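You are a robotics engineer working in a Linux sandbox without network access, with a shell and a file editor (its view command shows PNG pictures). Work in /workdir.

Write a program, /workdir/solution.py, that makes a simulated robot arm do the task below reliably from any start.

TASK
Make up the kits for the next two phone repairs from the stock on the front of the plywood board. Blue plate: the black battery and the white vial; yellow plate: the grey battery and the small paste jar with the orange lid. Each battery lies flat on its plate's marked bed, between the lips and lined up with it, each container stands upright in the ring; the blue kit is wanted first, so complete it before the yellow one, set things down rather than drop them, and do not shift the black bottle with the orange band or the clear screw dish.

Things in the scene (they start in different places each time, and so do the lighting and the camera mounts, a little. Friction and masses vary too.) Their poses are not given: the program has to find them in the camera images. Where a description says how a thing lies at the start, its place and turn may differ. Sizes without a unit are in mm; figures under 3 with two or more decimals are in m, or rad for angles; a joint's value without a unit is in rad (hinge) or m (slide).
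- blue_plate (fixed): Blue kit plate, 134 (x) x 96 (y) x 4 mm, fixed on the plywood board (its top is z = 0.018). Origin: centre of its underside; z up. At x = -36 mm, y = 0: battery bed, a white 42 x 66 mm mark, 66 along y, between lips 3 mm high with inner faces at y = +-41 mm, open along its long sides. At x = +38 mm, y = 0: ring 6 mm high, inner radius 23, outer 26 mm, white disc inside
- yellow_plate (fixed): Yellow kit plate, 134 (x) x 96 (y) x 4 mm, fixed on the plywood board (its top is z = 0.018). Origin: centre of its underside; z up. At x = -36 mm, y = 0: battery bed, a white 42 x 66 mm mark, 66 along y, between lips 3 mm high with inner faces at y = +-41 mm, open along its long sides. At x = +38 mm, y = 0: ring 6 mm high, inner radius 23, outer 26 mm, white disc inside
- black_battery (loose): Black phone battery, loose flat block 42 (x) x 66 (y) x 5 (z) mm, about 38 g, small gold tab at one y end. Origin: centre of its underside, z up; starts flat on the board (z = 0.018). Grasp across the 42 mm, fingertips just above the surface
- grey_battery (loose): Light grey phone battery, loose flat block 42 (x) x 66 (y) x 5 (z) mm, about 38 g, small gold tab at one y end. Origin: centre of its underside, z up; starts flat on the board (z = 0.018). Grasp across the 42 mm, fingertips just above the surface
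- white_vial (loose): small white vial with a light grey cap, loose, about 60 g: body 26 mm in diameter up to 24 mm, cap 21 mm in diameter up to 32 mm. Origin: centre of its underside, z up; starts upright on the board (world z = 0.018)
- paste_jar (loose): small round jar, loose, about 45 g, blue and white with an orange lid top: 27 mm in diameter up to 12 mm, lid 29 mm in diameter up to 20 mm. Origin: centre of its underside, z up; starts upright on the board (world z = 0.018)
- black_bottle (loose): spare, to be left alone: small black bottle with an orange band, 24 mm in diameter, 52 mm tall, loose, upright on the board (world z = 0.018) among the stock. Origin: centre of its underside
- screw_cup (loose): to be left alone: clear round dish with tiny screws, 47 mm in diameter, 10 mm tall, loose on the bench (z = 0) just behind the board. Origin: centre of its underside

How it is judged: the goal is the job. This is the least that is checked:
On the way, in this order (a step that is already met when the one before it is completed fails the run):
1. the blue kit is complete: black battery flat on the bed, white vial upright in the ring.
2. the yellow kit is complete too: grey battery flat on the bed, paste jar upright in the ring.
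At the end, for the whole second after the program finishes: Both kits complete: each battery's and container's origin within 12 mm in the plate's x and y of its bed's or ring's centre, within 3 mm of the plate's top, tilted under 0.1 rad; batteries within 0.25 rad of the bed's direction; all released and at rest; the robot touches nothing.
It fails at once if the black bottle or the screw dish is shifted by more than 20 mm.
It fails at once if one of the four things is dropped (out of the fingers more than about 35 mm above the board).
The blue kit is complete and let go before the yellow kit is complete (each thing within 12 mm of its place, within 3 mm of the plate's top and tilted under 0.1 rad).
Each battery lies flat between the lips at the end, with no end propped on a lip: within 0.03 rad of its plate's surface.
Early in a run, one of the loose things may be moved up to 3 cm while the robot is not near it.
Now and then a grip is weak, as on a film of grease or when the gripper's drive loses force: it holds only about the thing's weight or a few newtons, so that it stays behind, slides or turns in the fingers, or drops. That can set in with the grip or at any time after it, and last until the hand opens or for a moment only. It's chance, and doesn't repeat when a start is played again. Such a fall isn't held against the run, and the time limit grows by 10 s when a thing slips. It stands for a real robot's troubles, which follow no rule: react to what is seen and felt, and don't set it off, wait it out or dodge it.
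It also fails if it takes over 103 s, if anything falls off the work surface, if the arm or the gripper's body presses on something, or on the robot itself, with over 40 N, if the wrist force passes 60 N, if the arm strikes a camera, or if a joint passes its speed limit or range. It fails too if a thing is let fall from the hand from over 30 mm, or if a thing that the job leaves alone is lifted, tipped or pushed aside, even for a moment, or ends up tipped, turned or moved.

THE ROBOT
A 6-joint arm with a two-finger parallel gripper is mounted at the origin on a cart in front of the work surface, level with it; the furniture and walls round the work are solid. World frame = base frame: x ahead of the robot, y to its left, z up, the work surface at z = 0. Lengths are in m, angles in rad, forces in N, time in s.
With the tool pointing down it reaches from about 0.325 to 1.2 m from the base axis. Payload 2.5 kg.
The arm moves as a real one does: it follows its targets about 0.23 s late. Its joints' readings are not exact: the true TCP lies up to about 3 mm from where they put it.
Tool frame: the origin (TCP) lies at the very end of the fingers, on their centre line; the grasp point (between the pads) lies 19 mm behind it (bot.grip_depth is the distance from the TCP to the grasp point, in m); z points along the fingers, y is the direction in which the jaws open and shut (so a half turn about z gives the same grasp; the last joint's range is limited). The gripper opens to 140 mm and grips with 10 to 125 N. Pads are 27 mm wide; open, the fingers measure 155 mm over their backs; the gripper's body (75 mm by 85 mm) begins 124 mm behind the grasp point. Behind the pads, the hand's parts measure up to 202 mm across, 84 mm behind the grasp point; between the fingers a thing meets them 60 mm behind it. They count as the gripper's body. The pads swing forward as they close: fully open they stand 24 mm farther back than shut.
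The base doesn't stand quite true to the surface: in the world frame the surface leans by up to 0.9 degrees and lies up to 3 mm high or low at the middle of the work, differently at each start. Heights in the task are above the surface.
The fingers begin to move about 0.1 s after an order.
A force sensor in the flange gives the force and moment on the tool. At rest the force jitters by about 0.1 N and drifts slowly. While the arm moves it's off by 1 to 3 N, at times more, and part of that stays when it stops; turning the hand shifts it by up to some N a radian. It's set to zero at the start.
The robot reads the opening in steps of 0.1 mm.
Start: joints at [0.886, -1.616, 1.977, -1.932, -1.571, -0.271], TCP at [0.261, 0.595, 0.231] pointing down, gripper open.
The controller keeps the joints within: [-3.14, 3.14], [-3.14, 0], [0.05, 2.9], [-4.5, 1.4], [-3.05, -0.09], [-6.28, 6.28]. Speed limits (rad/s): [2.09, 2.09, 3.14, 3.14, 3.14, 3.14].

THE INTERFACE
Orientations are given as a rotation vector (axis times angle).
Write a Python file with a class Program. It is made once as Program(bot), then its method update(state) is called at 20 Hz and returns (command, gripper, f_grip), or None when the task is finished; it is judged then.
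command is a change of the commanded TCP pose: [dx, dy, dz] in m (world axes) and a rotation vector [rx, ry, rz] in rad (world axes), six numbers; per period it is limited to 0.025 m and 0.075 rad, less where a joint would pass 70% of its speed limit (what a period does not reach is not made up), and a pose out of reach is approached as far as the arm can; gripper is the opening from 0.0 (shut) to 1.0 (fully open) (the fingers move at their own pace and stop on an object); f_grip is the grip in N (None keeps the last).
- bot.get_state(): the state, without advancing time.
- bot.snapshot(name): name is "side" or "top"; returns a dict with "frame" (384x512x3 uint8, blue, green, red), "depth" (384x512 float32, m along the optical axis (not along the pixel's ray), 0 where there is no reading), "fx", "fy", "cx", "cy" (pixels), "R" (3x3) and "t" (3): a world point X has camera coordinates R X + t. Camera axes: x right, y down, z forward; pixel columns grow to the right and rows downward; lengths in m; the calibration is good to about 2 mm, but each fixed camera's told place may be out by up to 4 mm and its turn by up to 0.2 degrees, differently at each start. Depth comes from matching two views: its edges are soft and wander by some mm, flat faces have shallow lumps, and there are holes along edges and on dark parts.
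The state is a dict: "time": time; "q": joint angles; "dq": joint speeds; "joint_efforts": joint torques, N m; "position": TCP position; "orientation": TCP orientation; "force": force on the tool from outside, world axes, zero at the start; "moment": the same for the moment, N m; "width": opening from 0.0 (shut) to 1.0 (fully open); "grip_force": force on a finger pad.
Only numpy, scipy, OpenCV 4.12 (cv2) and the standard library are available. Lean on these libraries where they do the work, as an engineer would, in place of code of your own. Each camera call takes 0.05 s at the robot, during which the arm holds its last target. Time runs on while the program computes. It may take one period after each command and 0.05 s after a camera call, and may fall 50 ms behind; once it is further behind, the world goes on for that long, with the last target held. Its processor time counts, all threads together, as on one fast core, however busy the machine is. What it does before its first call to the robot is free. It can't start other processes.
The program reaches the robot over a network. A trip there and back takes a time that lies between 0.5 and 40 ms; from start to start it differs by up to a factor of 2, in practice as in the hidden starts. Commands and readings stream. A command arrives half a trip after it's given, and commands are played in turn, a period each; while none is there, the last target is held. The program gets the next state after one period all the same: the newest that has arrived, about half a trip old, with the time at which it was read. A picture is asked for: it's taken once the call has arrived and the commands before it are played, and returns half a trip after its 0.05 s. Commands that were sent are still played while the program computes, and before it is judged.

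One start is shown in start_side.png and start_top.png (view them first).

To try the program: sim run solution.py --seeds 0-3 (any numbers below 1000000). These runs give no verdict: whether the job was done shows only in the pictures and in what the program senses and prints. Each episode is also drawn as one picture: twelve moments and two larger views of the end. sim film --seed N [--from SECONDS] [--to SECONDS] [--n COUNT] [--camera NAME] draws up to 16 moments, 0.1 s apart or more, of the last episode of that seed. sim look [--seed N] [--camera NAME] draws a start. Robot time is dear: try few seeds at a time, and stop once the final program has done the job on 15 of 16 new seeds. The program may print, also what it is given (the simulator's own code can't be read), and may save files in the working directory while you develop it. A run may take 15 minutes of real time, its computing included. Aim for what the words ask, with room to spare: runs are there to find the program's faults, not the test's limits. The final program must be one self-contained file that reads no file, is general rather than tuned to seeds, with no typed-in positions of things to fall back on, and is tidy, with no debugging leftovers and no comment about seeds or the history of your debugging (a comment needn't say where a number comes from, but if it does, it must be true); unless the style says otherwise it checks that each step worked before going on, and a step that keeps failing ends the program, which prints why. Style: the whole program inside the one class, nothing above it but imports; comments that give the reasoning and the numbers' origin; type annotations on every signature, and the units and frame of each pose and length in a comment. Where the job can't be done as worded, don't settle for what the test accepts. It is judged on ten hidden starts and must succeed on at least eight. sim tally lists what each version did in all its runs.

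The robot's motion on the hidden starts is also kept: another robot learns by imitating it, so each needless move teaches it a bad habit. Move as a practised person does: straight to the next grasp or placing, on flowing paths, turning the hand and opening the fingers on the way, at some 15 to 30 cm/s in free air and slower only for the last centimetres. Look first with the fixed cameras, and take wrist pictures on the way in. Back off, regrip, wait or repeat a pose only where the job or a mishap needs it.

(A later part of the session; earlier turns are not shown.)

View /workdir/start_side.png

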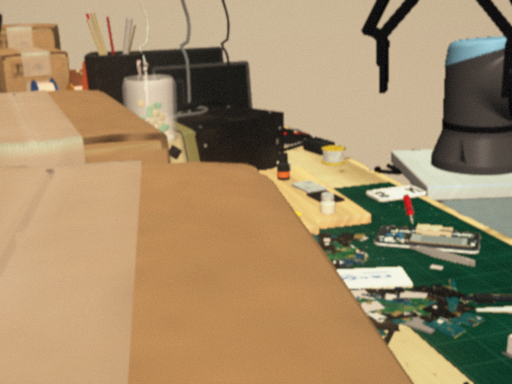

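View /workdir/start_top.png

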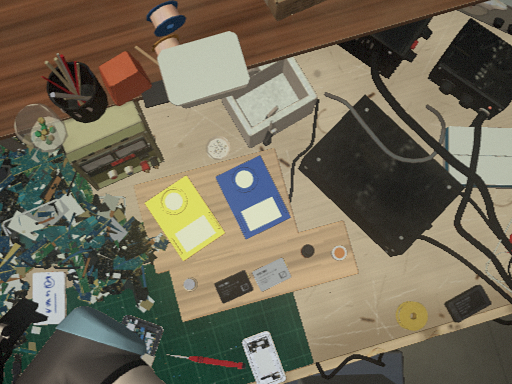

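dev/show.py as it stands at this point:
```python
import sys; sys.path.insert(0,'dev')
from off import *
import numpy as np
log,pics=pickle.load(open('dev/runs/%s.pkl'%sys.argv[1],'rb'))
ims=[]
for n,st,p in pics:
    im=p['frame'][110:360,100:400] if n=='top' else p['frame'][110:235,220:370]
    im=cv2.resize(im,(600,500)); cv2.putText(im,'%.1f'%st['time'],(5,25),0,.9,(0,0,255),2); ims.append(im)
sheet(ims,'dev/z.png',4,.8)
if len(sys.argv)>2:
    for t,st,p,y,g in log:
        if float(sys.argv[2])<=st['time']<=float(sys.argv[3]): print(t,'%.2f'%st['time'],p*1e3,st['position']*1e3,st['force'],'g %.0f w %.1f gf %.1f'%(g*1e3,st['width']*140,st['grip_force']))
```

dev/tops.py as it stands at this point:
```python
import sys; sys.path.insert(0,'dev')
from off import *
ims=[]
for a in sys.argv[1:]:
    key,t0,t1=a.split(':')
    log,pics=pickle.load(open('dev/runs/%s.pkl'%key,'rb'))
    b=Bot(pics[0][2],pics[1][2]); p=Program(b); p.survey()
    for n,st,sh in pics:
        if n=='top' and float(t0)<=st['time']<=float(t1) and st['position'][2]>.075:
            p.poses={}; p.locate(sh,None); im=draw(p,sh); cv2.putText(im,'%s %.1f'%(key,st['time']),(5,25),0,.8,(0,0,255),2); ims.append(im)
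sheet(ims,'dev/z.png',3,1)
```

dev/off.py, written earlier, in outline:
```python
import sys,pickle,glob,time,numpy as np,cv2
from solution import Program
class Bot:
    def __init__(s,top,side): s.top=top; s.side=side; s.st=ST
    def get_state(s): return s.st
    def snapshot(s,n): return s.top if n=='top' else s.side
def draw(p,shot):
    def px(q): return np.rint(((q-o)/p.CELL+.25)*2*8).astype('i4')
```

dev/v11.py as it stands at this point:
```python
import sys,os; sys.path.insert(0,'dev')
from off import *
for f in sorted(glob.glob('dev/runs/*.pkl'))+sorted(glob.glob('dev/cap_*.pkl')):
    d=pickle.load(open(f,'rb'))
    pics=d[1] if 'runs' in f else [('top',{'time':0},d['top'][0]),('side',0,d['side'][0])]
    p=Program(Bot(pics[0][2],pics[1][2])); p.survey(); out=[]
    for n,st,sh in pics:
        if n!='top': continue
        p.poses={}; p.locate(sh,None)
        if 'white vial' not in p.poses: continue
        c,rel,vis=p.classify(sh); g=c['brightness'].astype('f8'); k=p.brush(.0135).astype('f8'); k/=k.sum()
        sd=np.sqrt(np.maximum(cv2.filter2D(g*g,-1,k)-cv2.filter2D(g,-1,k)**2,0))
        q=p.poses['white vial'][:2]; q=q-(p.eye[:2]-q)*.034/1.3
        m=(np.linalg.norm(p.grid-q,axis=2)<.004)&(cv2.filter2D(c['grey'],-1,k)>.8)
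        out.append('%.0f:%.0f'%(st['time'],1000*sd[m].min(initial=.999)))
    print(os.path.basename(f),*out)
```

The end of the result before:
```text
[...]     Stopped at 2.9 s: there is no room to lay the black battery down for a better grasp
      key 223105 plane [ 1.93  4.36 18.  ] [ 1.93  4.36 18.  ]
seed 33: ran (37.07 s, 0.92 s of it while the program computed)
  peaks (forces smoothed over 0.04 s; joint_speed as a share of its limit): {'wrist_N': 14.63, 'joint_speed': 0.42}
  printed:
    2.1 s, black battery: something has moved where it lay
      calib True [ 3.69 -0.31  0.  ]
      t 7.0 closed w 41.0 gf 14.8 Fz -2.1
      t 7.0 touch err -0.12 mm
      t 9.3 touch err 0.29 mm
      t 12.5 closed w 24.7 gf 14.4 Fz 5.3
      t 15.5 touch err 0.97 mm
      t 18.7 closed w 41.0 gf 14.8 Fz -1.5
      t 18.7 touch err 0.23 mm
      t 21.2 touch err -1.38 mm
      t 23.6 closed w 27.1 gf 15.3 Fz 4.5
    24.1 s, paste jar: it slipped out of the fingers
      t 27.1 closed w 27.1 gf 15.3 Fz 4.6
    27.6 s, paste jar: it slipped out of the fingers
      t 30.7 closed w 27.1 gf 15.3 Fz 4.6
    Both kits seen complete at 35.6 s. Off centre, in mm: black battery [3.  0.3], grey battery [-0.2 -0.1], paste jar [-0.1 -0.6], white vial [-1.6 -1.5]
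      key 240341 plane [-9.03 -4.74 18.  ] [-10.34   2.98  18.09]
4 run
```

```bash
cd /workdir; python3 dev/show.py 240341 23.4 24.2 | cut -c1-130;  python3 dev/show.py 240341 26.9 27.7 | cut -c1-130; python3 dev/tops.py 223105:0:5 240341:0:5 240341:24:30; cat > dev/v12.py <<'E'
import sys; sys.path.insert(0,'dev')
from off import *
log,pics=pickle.load(open('dev/runs/223105.pkl','rb'))
p=Program(Bot(pics[0][2],pics[1][2])); p.survey(); p.locate(pics[-1][2],None)
print({k:v*1e3 for k,v in p.poses.items()},p.board.dtype,p.board.sum()); h,s,o=p.choose_battery_grasp('black battery'); print(h*1e3,s,o)
z=cv2.imread('dev/z.png'); b=cv2.resize(p.board.astype('u1')*255,None,fx=2,fy=2).T[::-1,::-1][:520,:680]
pad=np.zeros((520,z.shape[1],3),'u1'); pad[:b.shape[0],:b.shape[1]]=b[...,None]; cv2.imwrite('dev/z.png',np.vstack([z,pad]))
E
python3 dev/v12.py
```

View /workdir/dev/z.png

```text
transfer/pick/close/close 23.40 [345.5 349.   30.5] [345.6 348.9  31.2] [-1.2 -1.5 -0.1] g 27 w 45.4 gf 0.0
transfer/pick/close/close 23.45 [345.5 349.   30.5] [345.6 348.9  31. ] [-1.1 -1.6  0.1] g 21 w 39.4 gf 0.0
transfer/pick/close/close 23.50 [345.5 349.   30.5] [345.6 348.9  30.8] [-1.  -1.8 -0.1] g 15 w 33.4 gf 0.0
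transfer/pick/close/close 23.55 [345.5 349.   30.5] [345.6 349.   30.8] [-2.5 -2.5  5.5] g 9 w 27.6 gf 9.8
transfer/place/travel 23.60 [345.5 349.   31.5] [345.7 349.   30.8] [-1.7 -2.3  4.5] g 0 w 27.1 gf 15.3
transfer/place/travel 23.65 [345.5 349.   34.4] [345.8 349.1  30.8] [-2.  -2.4  5.3] g 0 w 27.1 gf 15.3
transfer/place/travel 23.70 [345.5 349.   39.3] [345.8 349.   30.9] [-1.2 -1.9  2.4] g 0 w 27.1 gf 15.2
transfer/place/travel 23.75 [346.1 348.7  44.8] [345.6 349.   31.1] [-0.7 -1.9 -1.6] g 0 w 27.1 gf 15.0
transfer/place/travel 23.80 [348.4 347.7  49.2] [345.4 348.9  32. ] [-0.8 -2.1 -0.9] g 0 w 27.4 gf 12.3
transfer/place/travel/halt 23.85 [348.4 347.7  49.2] [345.4 348.8  33.9] [-1.5 -2.4 -1.2] g 0 w 28.0 gf 5.0
transfer/place/travel 23.90 [348.4 347.7  50.2] [345.7 348.7  36.7] [-1.7 -1.6 -0.9] g 0 w 28.2 gf 3.5
transfer/place/travel 23.95 [348.4 347.7  53.2] [346.4 348.6  39.8] [-2.  -1.5 -1.1] g 0 w 24.1 gf 0.0
transfer/place/travel/halt 24.00 [348.4 347.7  53.2] [347.  348.4  42.6] [-0.4 -1.3 -0.6] g 0 w 4.1 gf 0.0
find/travel 24.05 [347.7 347.   53.5] [347.4 348.2  45. ] [ 0.2 -1.  -1.4] g 0 w 0.1 gf 0.0
find/travel 24.10 [345.7 345.   54.4] [347.8 348.1  47.2] [-0.2 -2.2  0.4] g 0 w 0.0 gf 0.0
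find/travel 24.15 [342.3 341.7  55.9] [348.  347.9  49. ] [-0.  -1.7  0.3] g 1 w 0.0 gf 0.0
find/travel 24.20 [337.6 337.   58.1] [347.9 347.6  50.4] [-0.5 -1.4 -0.4] g 2 w 0.0 gf 0.0
transfer/pick/close/close 26.90 [345.7 348.9  30.5] [345.6 348.7  31.6] [-0.5 -1.8  0.1] g 33 w 51.0 gf 0.0
transfer/pick/close/close 26.95 [345.7 348.9  30.5] [345.7 348.8  31.3] [-0.6 -2.1  0.1] g 27 w 45.4 gf 0.0
transfer/pick/close/close 27.00 [345.7 348.9  30.5] [345.7 348.8  31. ] [-0.6 -1.8  0.4] g 21 w 39.4 gf 0.0
transfer/pick/close/close 27.05 [345.7 348.9  30.5] [345.7 348.8  30.8] [-0.9 -1.5  0.2] g 15 w 33.4 gf 0.0
transfer/pick/close/close 27.10 [345.7 348.9  30.5] [345.7 348.9  30.8] [-2.3 -2.1  6. ] g 9 w 27.6 gf 9.8
transfer/place/travel 27.15 [345.7 348.9  31.5] [345.9 348.9  30.8] [-1.6 -2.2  4.6] g 0 w 27.1 gf 15.3
transfer/place/travel 27.20 [345.7 348.9  34.4] [346.  349.   30.8] [-1.9 -2.2  5.5] g 0 w 27.1 gf 15.3
transfer/place/travel 27.25 [345.7 348.9  39.4] [345.9 348.9  30.9] [-1.4 -1.7  2.7] g 0 w 27.1 gf 15.2
transfer/place/travel 27.30 [346.4 348.6  44.8] [345.8 348.9  31.1] [-0.6 -1.3 -1.3] g 0 w 27.1 gf 14.9
transfer/place/travel 27.35 [348.6 347.6  49.3] [345.6 348.8  32. ] [-1.  -1.4 -1.4] g 0 w 27.4 gf 12.2
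transfer/place/travel/halt 27.40 [348.6 347.6  49.3] [345.7 348.7  34. ] [-1.  -1.6 -1.6] g 0 w 28.5 gf 1.7
transfer/place/travel 27.45 [348.6 347.6  50.3] [346.  348.6  36.8] [-2.5 -1.6 -0.6] g 0 w 28.5 gf 0.9
transfer/place/travel 27.50 [348.6 347.6  53.3] [346.6 348.5  39.9] [-1.4 -1.3 -0.2] g 0 w 24.8 gf 0.0
transfer/place/travel/halt 27.55 [348.6 347.6  53.3] [347.2 348.3  42.6] [-0.5 -0.6 -0. ] g 0 w 4.8 gf 0.0
find/travel 27.60 [348.  346.9  53.6] [347.7 348.1  45. ] [-0.9 -1.2  0.7] g 0 w 0.1 gf 0.0
find/travel 27.65 [346.  344.9  54.5] [348.  348.   47.3] [-1.2 -1.9  0.6] g 0 w 0.0 gf 0.0
find/travel 27.70 [342.6 341.5  56. ] [348.2 347.8  49. ] [-1.4 -1.3  0.7] g 1 w 0.0 gf 0.0
{'black battery': array([399.8, 299.2, 696.8]), 'grey battery': array([397.9, 212.7, 504.5]), 'white vial': array([431.5,  85.4,  -0. ]), 'paste jar': array([349.6, 342. ,  -0. ]), 'black bottle': array([424.1, 142.6,  -0. ])} bool 36747
[ 399.8  299.2 -874. ] 0.066 0.076
```

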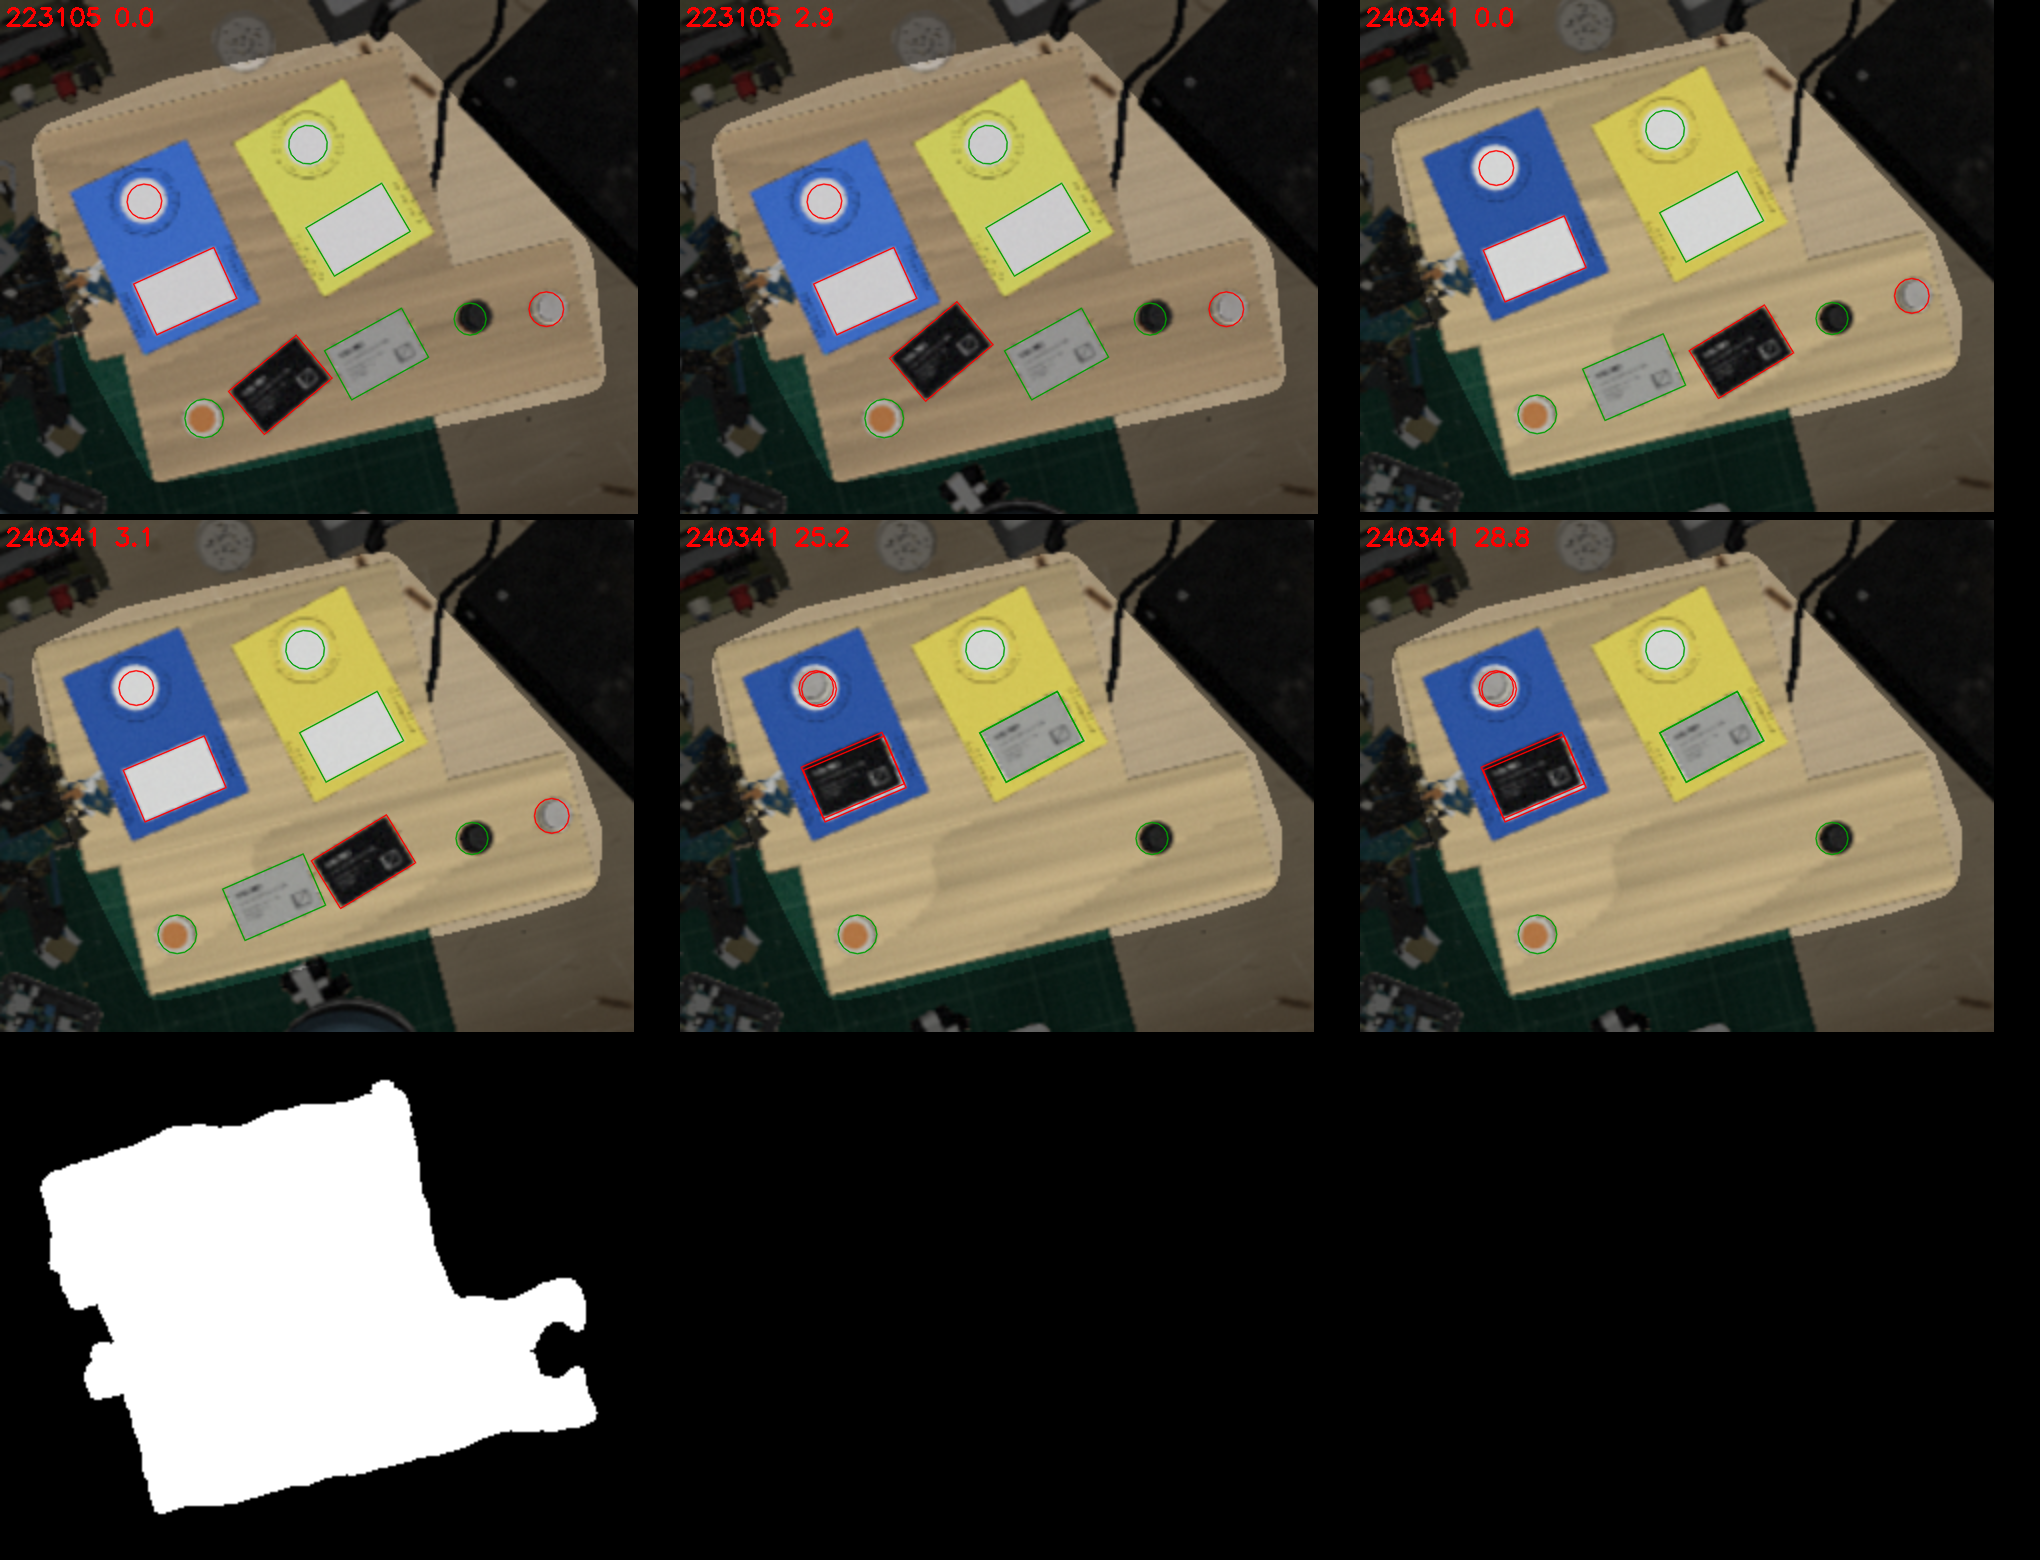

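```bash
cd /workdir; python3 dev/show.py 239519 16.1 16.6 | cut -c1-130; python3 dev/show.py 191035 33.9 34.4 | cut -c1-130; python3 dev/show.py 240341 30.7 31.2 | cut -c1-130; python3 - <<'E'
import pickle,numpy as np,glob
from scipy.spatial.transform import Rotation as R
for f in sorted(glob.glob('dev/runs/*.pkl')):
    log,_=pickle.load(open(f,'rb')); seg=[];cur=[]
    for t,s,*_ in log:
        if 'place' in t and 'release' not in t: cur.append((s['grip_force'],s['width']*140))
        elif cur: a=np.array(cur); seg.append('%.1f/%.1f-%.1f'%(a[:,0].min(),a[:,1].min(),a[:,1].max())); cur=[]
    print(f,*seg)
E
python3 dev/show.py 240341 18.5 21.3 | cut -c1-130 | sed -n '1,6p;38,60p'
```

```text
transfer/place/travel 16.13 [371.  192.5  18.4] [371.2 192.5  17.7] [-2.   1.5  5.9] g 0 w 41.0 gf 14.5
transfer/place/travel 16.18 [371.  192.5  21.3] [371.2 192.5  17.6] [-2.3  1.4  6.6] g 0 w 41.0 gf 14.6
transfer/place/travel 16.23 [371.  192.5  26.2] [371.1 192.5  17.7] [-0.2  1.4  2.3] g 0 w 40.9 gf 14.6
transfer/place/travel 16.28 [371.  192.6  32.4] [370.9 192.5  17.9] [ 0.2  1.5 -0.7] g 0 w 40.9 gf 14.9
transfer/place/travel 16.33 [371.8 194.   37.2] [370.8 192.5  18.9] [ 0.2  1.9 -0.6] g 0 w 41.5 gf 7.3
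transfer/place/travel 16.38 [373.5 197.2  41.3] [370.8 192.5  20.9] [-0.3  0.7 -0.7] g 0 w 41.8 gf 2.5
transfer/place/travel 16.43 [376.3 202.3  44.9] [370.9 192.7  23.8] [ 0.1  1.6 -1. ] g 0 w 35.7 gf 0.0
transfer/place/travel/halt 16.48 [376.3 202.3  44.9] [371.3 193.2  27.4] [ 0.4 -0.3 -0.1] g 0 w 15.6 gf 0.0
find/travel 16.53 [375.8 202.4  45.7] [372.  194.4  31.1] [-0.2 -0.  -0.4] g 0 w 0.9 gf 0.0
find/travel 16.58 [373.6 203.   47.5] [373.1 196.1  34.8] [-0.2  1.3  0.1] g 0 w 0.0 gf 0.0
transfer/place/place/travel 33.94 [374.7 275.4  24.6] [374.7 275.4  20.5] [-3.5  4.7 -1.1] g 0 w 41.0 gf 14.8
transfer/place/place/travel 33.99 [374.7 275.4  29.6] [374.7 275.4  20.6] [-3.7  4.8 -1.1] g 0 w 41.0 gf 14.8
transfer/place/place/travel 34.04 [375.2 275.9  35.1] [374.6 275.4  21. ] [-3.8  4.6 -0.8] g 0 w 41.0 gf 14.8
transfer/place/place/travel 34.09 [377.  277.6  39.6] [374.5 275.4  22.1] [-3.9  4.7 -1.3] g 0 w 41.0 gf 14.8
transfer/place/place/travel/halt 34.14 [377.  277.6  39.6] [374.5 275.4  24.1] [-4.8  4.4 -1.3] g 0 w 41.8 gf 3.2
transfer/place/place/travel 34.19 [377.  277.6  40.6] [374.8 275.6  26.9] [-5.   5.1 -0.9] g 0 w 41.7 gf 1.2
transfer/place/place/travel 34.24 [377.  277.6  43.3] [375.4 276.   30. ] [-4.3  5.1  0. ] g 0 w 30.3 gf 0.0
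transfer/place/place/travel/halt 34.29 [377.  277.6  43.3] [375.9 276.5  32.8] [-3.6  4.7 -0.1] g 0 w 10.0 gf 0.0
find/travel 34.34 [376.8 277.5  44.3] [376.3 276.8  35.2] [-4.4  4.8  0.3] g 0 w 0.4 gf 0.0
find/travel 34.39 [375.4 277.   46.5] [376.5 277.   37.4] [-3.5  5.4 -0.2] g 0 w 0.0 gf 0.0
transfer/place/travel 30.70 [345.8 348.9  31.5] [345.9 349.   30.8] [-2.2 -2.1  4.6] g 0 w 27.1 gf 15.3
transfer/place/travel 30.75 [345.8 348.9  34.4] [346.  349.   30.8] [-2.3 -2.5  5.6] g 0 w 27.1 gf 15.3
transfer/place/travel 30.80 [345.8 348.9  39.4] [346.  349.   30.9] [-1.3 -2.1  2.7] g 0 w 27.1 gf 15.2
transfer/place/travel 30.85 [346.4 348.6  44.8] [345.8 348.9  31.1] [-1.  -1.6 -1.4] g 0 w 27.1 gf 14.9
transfer/place/travel 30.90 [348.7 347.6  49.3] [345.6 348.8  32. ] [-1.2 -1.6 -1.7] g 0 w 27.1 gf 14.9
transfer/place/travel 30.95 [352.9 345.7  53.2] [345.7 348.7  34. ] [-1.3 -1.8 -1.6] g 0 w 27.1 gf 14.9
transfer/place/travel 31.00 [359.3 342.8  56.4] [345.9 348.6  36.7] [-1.2 -1.6 -1.2] g 0 w 27.1 gf 14.9
transfer/place/travel 31.05 [368.  338.9  58.7] [346.8 348.3  40.1] [-2.4  0.2 -0.5] g 0 w 27.1 gf 14.9
transfer/place/travel 31.10 [378.6 334.2  60. ] [348.6 347.6  43.6] [-3.2 -0.8 -0.3] g 0 w 27.1 gf 14.9
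transfer/place/travel 31.15 [390.7 328.7  60.5] [351.7 346.3  47.1] [-2.6 -0.3 -0.3] g 0 w 27.1 gf 14.9
transfer/place/travel 31.20 [402.9 323.3  60.5] [356.3 344.3  50.3] [-1.9  0.2 -0.3] g 0 w 27.1 gf 14.9
dev/runs/191035.pkl 0.0/22.6-45.0 14.9/41.0-41.0 0.0/6.4-28.8 14.7/24.6-24.6 0.0/10.0-41.8 0.0/22.6-45.0 14.9/41.0-41.0 0.0/8.8-31.1 14.7/24.9-24.9 15.0/27.1-27.1 14.6/24.5-24.5
dev/runs/203327.pkl 0.0/22.6-45.0 15.0/40.9-40.9 0.0/6.4-28.8
dev/runs/214643.pkl 0.0/22.5-44.9 14.8/40.9-40.9 0.0/6.3-28.7
dev/runs/215681.pkl 14.6/41.1-41.1 14.4/24.7-24.7 14.9/40.9-40.9 15.0/27.1-27.1
dev/runs/218010.pkl 0.0/22.5-44.9 14.8/41.0-41.0 0.0/22.7-28.7 0.0/22.6-45.0 14.8/40.7-40.7 0.0/8.8-31.1 14.2/27.7-27.7
dev/runs/219426.pkl 14.7/41.1-41.1 14.4/24.7-24.7 14.8/40.9-41.0 15.0/27.1-27.1
dev/runs/223105.pkl
dev/runs/227166.pkl 14.8/40.9-40.9 14.5/24.7-24.7 14.5/40.9-41.0 15.1/27.1-27.1
dev/runs/232186.pkl 14.8/40.9-40.9 14.5/24.7-24.7 14.6/40.9-41.0 15.1/27.1-27.1
dev/runs/232685.pkl 14.8/40.9-40.9 14.5/24.6-24.6 14.5/40.8-40.9 15.1/27.1-27.1 14.5/24.7-24.7
dev/runs/233542.pkl
dev/runs/236107.pkl 14.7/41.0-41.0 14.5/24.7-24.7
dev/runs/237658.pkl 0.0/22.5-44.9 15.0/40.9-40.9 0.0/6.3-28.7 14.5/24.7-24.8 0.0/22.5-44.9 14.8/40.9-40.9 0.0/8.8-31.1
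dev/runs/239519.pkl 14.8/40.9-40.9 14.5/24.7-24.7 0.0/15.6-41.8 8.0/40.9-41.6 14.6/24.7-24.7 15.0/27.1-27.1
dev/runs/240341.pkl 14.8/41.0-41.0 14.4/24.7-24.7 12.2/40.9-41.3 0.0/4.1-28.2 0.0/4.8-28.5 14.9/27.1-27.1
transfer/pick/close/close 18.54 [373.4 276.3  19.2] [373.4 276.3  18.1] [-0.7 -1.2  0.1] g 40 w 58.3 gf 0.0
transfer/pick/close/close 18.59 [373.4 276.3  19.2] [373.5 276.3  18.4] [-0.5 -1.8 -0.4] g 34 w 52.3 gf 0.0
transfer/pick/close/close 18.64 [373.4 276.3  19.2] [373.4 276.3  18.7] [-0.6 -1.5 -0.4] g 28 w 46.4 gf 0.0
transfer/pick/close/close 18.69 [373.4 276.3  19.2] [373.5 276.3  18.9] [ 0.  -1.1  0.7] g 22 w 41.0 gf 14.8
transfer/place/travel 18.74 [373.4 276.3  20.2] [373.5 276.3  19. ] [-1.1 -1.8 -1.5] g 0 w 41.0 gf 14.8
transfer/place/travel 18.79 [373.4 276.3  23.1] [373.4 276.3  19. ] [-1. -2. -1.] g 0 w 41.0 gf 14.8
transfer/place/creep 20.39 [493.7 218.2  23.8] [493.6 218.2  25. ] [-1.2 -2.5 -0.1] g 0 w 41.1 gf 12.2
transfer/place/creep 20.44 [493.7 218.2  23.5] [493.6 218.2  24.8] [-1.  -2.4 -0.4] g 0 w 41.1 gf 12.2
transfer/place/creep 20.49 [493.7 218.2  23.3] [493.6 218.2  24.5] [-1.4 -2.2 -0.6] g 0 w 41.1 gf 12.2
transfer/place/creep 20.54 [493.7 218.2  23. ] [493.7 218.2  24.3] [-1.3 -2.3 -0.4] g 0 w 41.1 gf 12.2
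transfer/place/creep 20.59 [493.7 218.2  22.8] [493.7 218.2  24.1] [-1.3 -2.  -0.2] g 0 w 41.1 gf 12.2
transfer/place/creep 20.64 [493.7 218.2  22.5] [493.7 218.2  23.8] [-1.2 -2.6 -0.3] g 0 w 41.1 gf 12.2
transfer/place/creep 20.69 [493.7 218.2  22.3] [493.7 218.2  23.6] [-1.5 -2.8 -0.3] g 0 w 41.1 gf 12.2
transfer/place/creep 20.74 [493.7 218.2  22. ] [493.7 218.1  23.4] [-1.6 -2.7 -0.7] g 0 w 41.1 gf 12.2
transfer/place/creep 20.79 [493.7 218.2  21.8] [493.7 218.2  23.1] [-1.4 -2.2 -0.7] g 0 w 41.1 gf 12.2
transfer/place/creep 20.84 [493.7 218.2  21.5] [493.7 218.2  22.9] [-1.1 -1.9 -0.7] g 0 w 41.1 gf 12.2
transfer/place/creep 20.89 [493.7 218.2  21.3] [493.7 218.2  22.6] [-0.7 -2.  -0.5] g 0 w 41.1 gf 12.2
transfer/place/creep 20.94 [493.7 218.2  21. ] [493.7 218.2  22.4] [-1.3 -1.7 -0.5] g 0 w 41.1 gf 12.2
transfer/place/creep 20.99 [493.7 218.2  20.8] [493.7 218.2  22.1] [-1.5 -2.   0.1] g 0 w 41.1 gf 12.3
transfer/place/creep 21.04 [493.7 218.2  20.5] [493.8 218.2  21.9] [-1.6 -1.6  0.9] g 0 w 41.1 gf 12.3
transfer/place/creep 21.09 [493.7 218.2  20.3] [493.8 218.2  21.7] [-1.3 -1.8  1.3] g 0 w 41.2 gf 12.2
transfer/place/creep 21.14 [493.7 218.2  20. ] [493.8 218.1  21.5] [-1.2 -1.6  1.7] g 0 w 41.2 gf 12.3
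transfer/place 21.19 [493.7 218.2  21.6] [494.  218.2  21.3] [-0.8 -1.5  6.5] g 0 w 41.3 gf 13.2
transfer/place/release 21.24 [493.7 218.2  21.6] [494.3 218.2  21.3] [-1.  -1.3  9.9] g 59 w 41.5 gf 13.2
transfer/place/release 21.29 [493.7 218.2  21.6] [494.4 218.2  21.3] [-0.9 -1.4  7.9] g 59 w 41.5 gf 11.9
```

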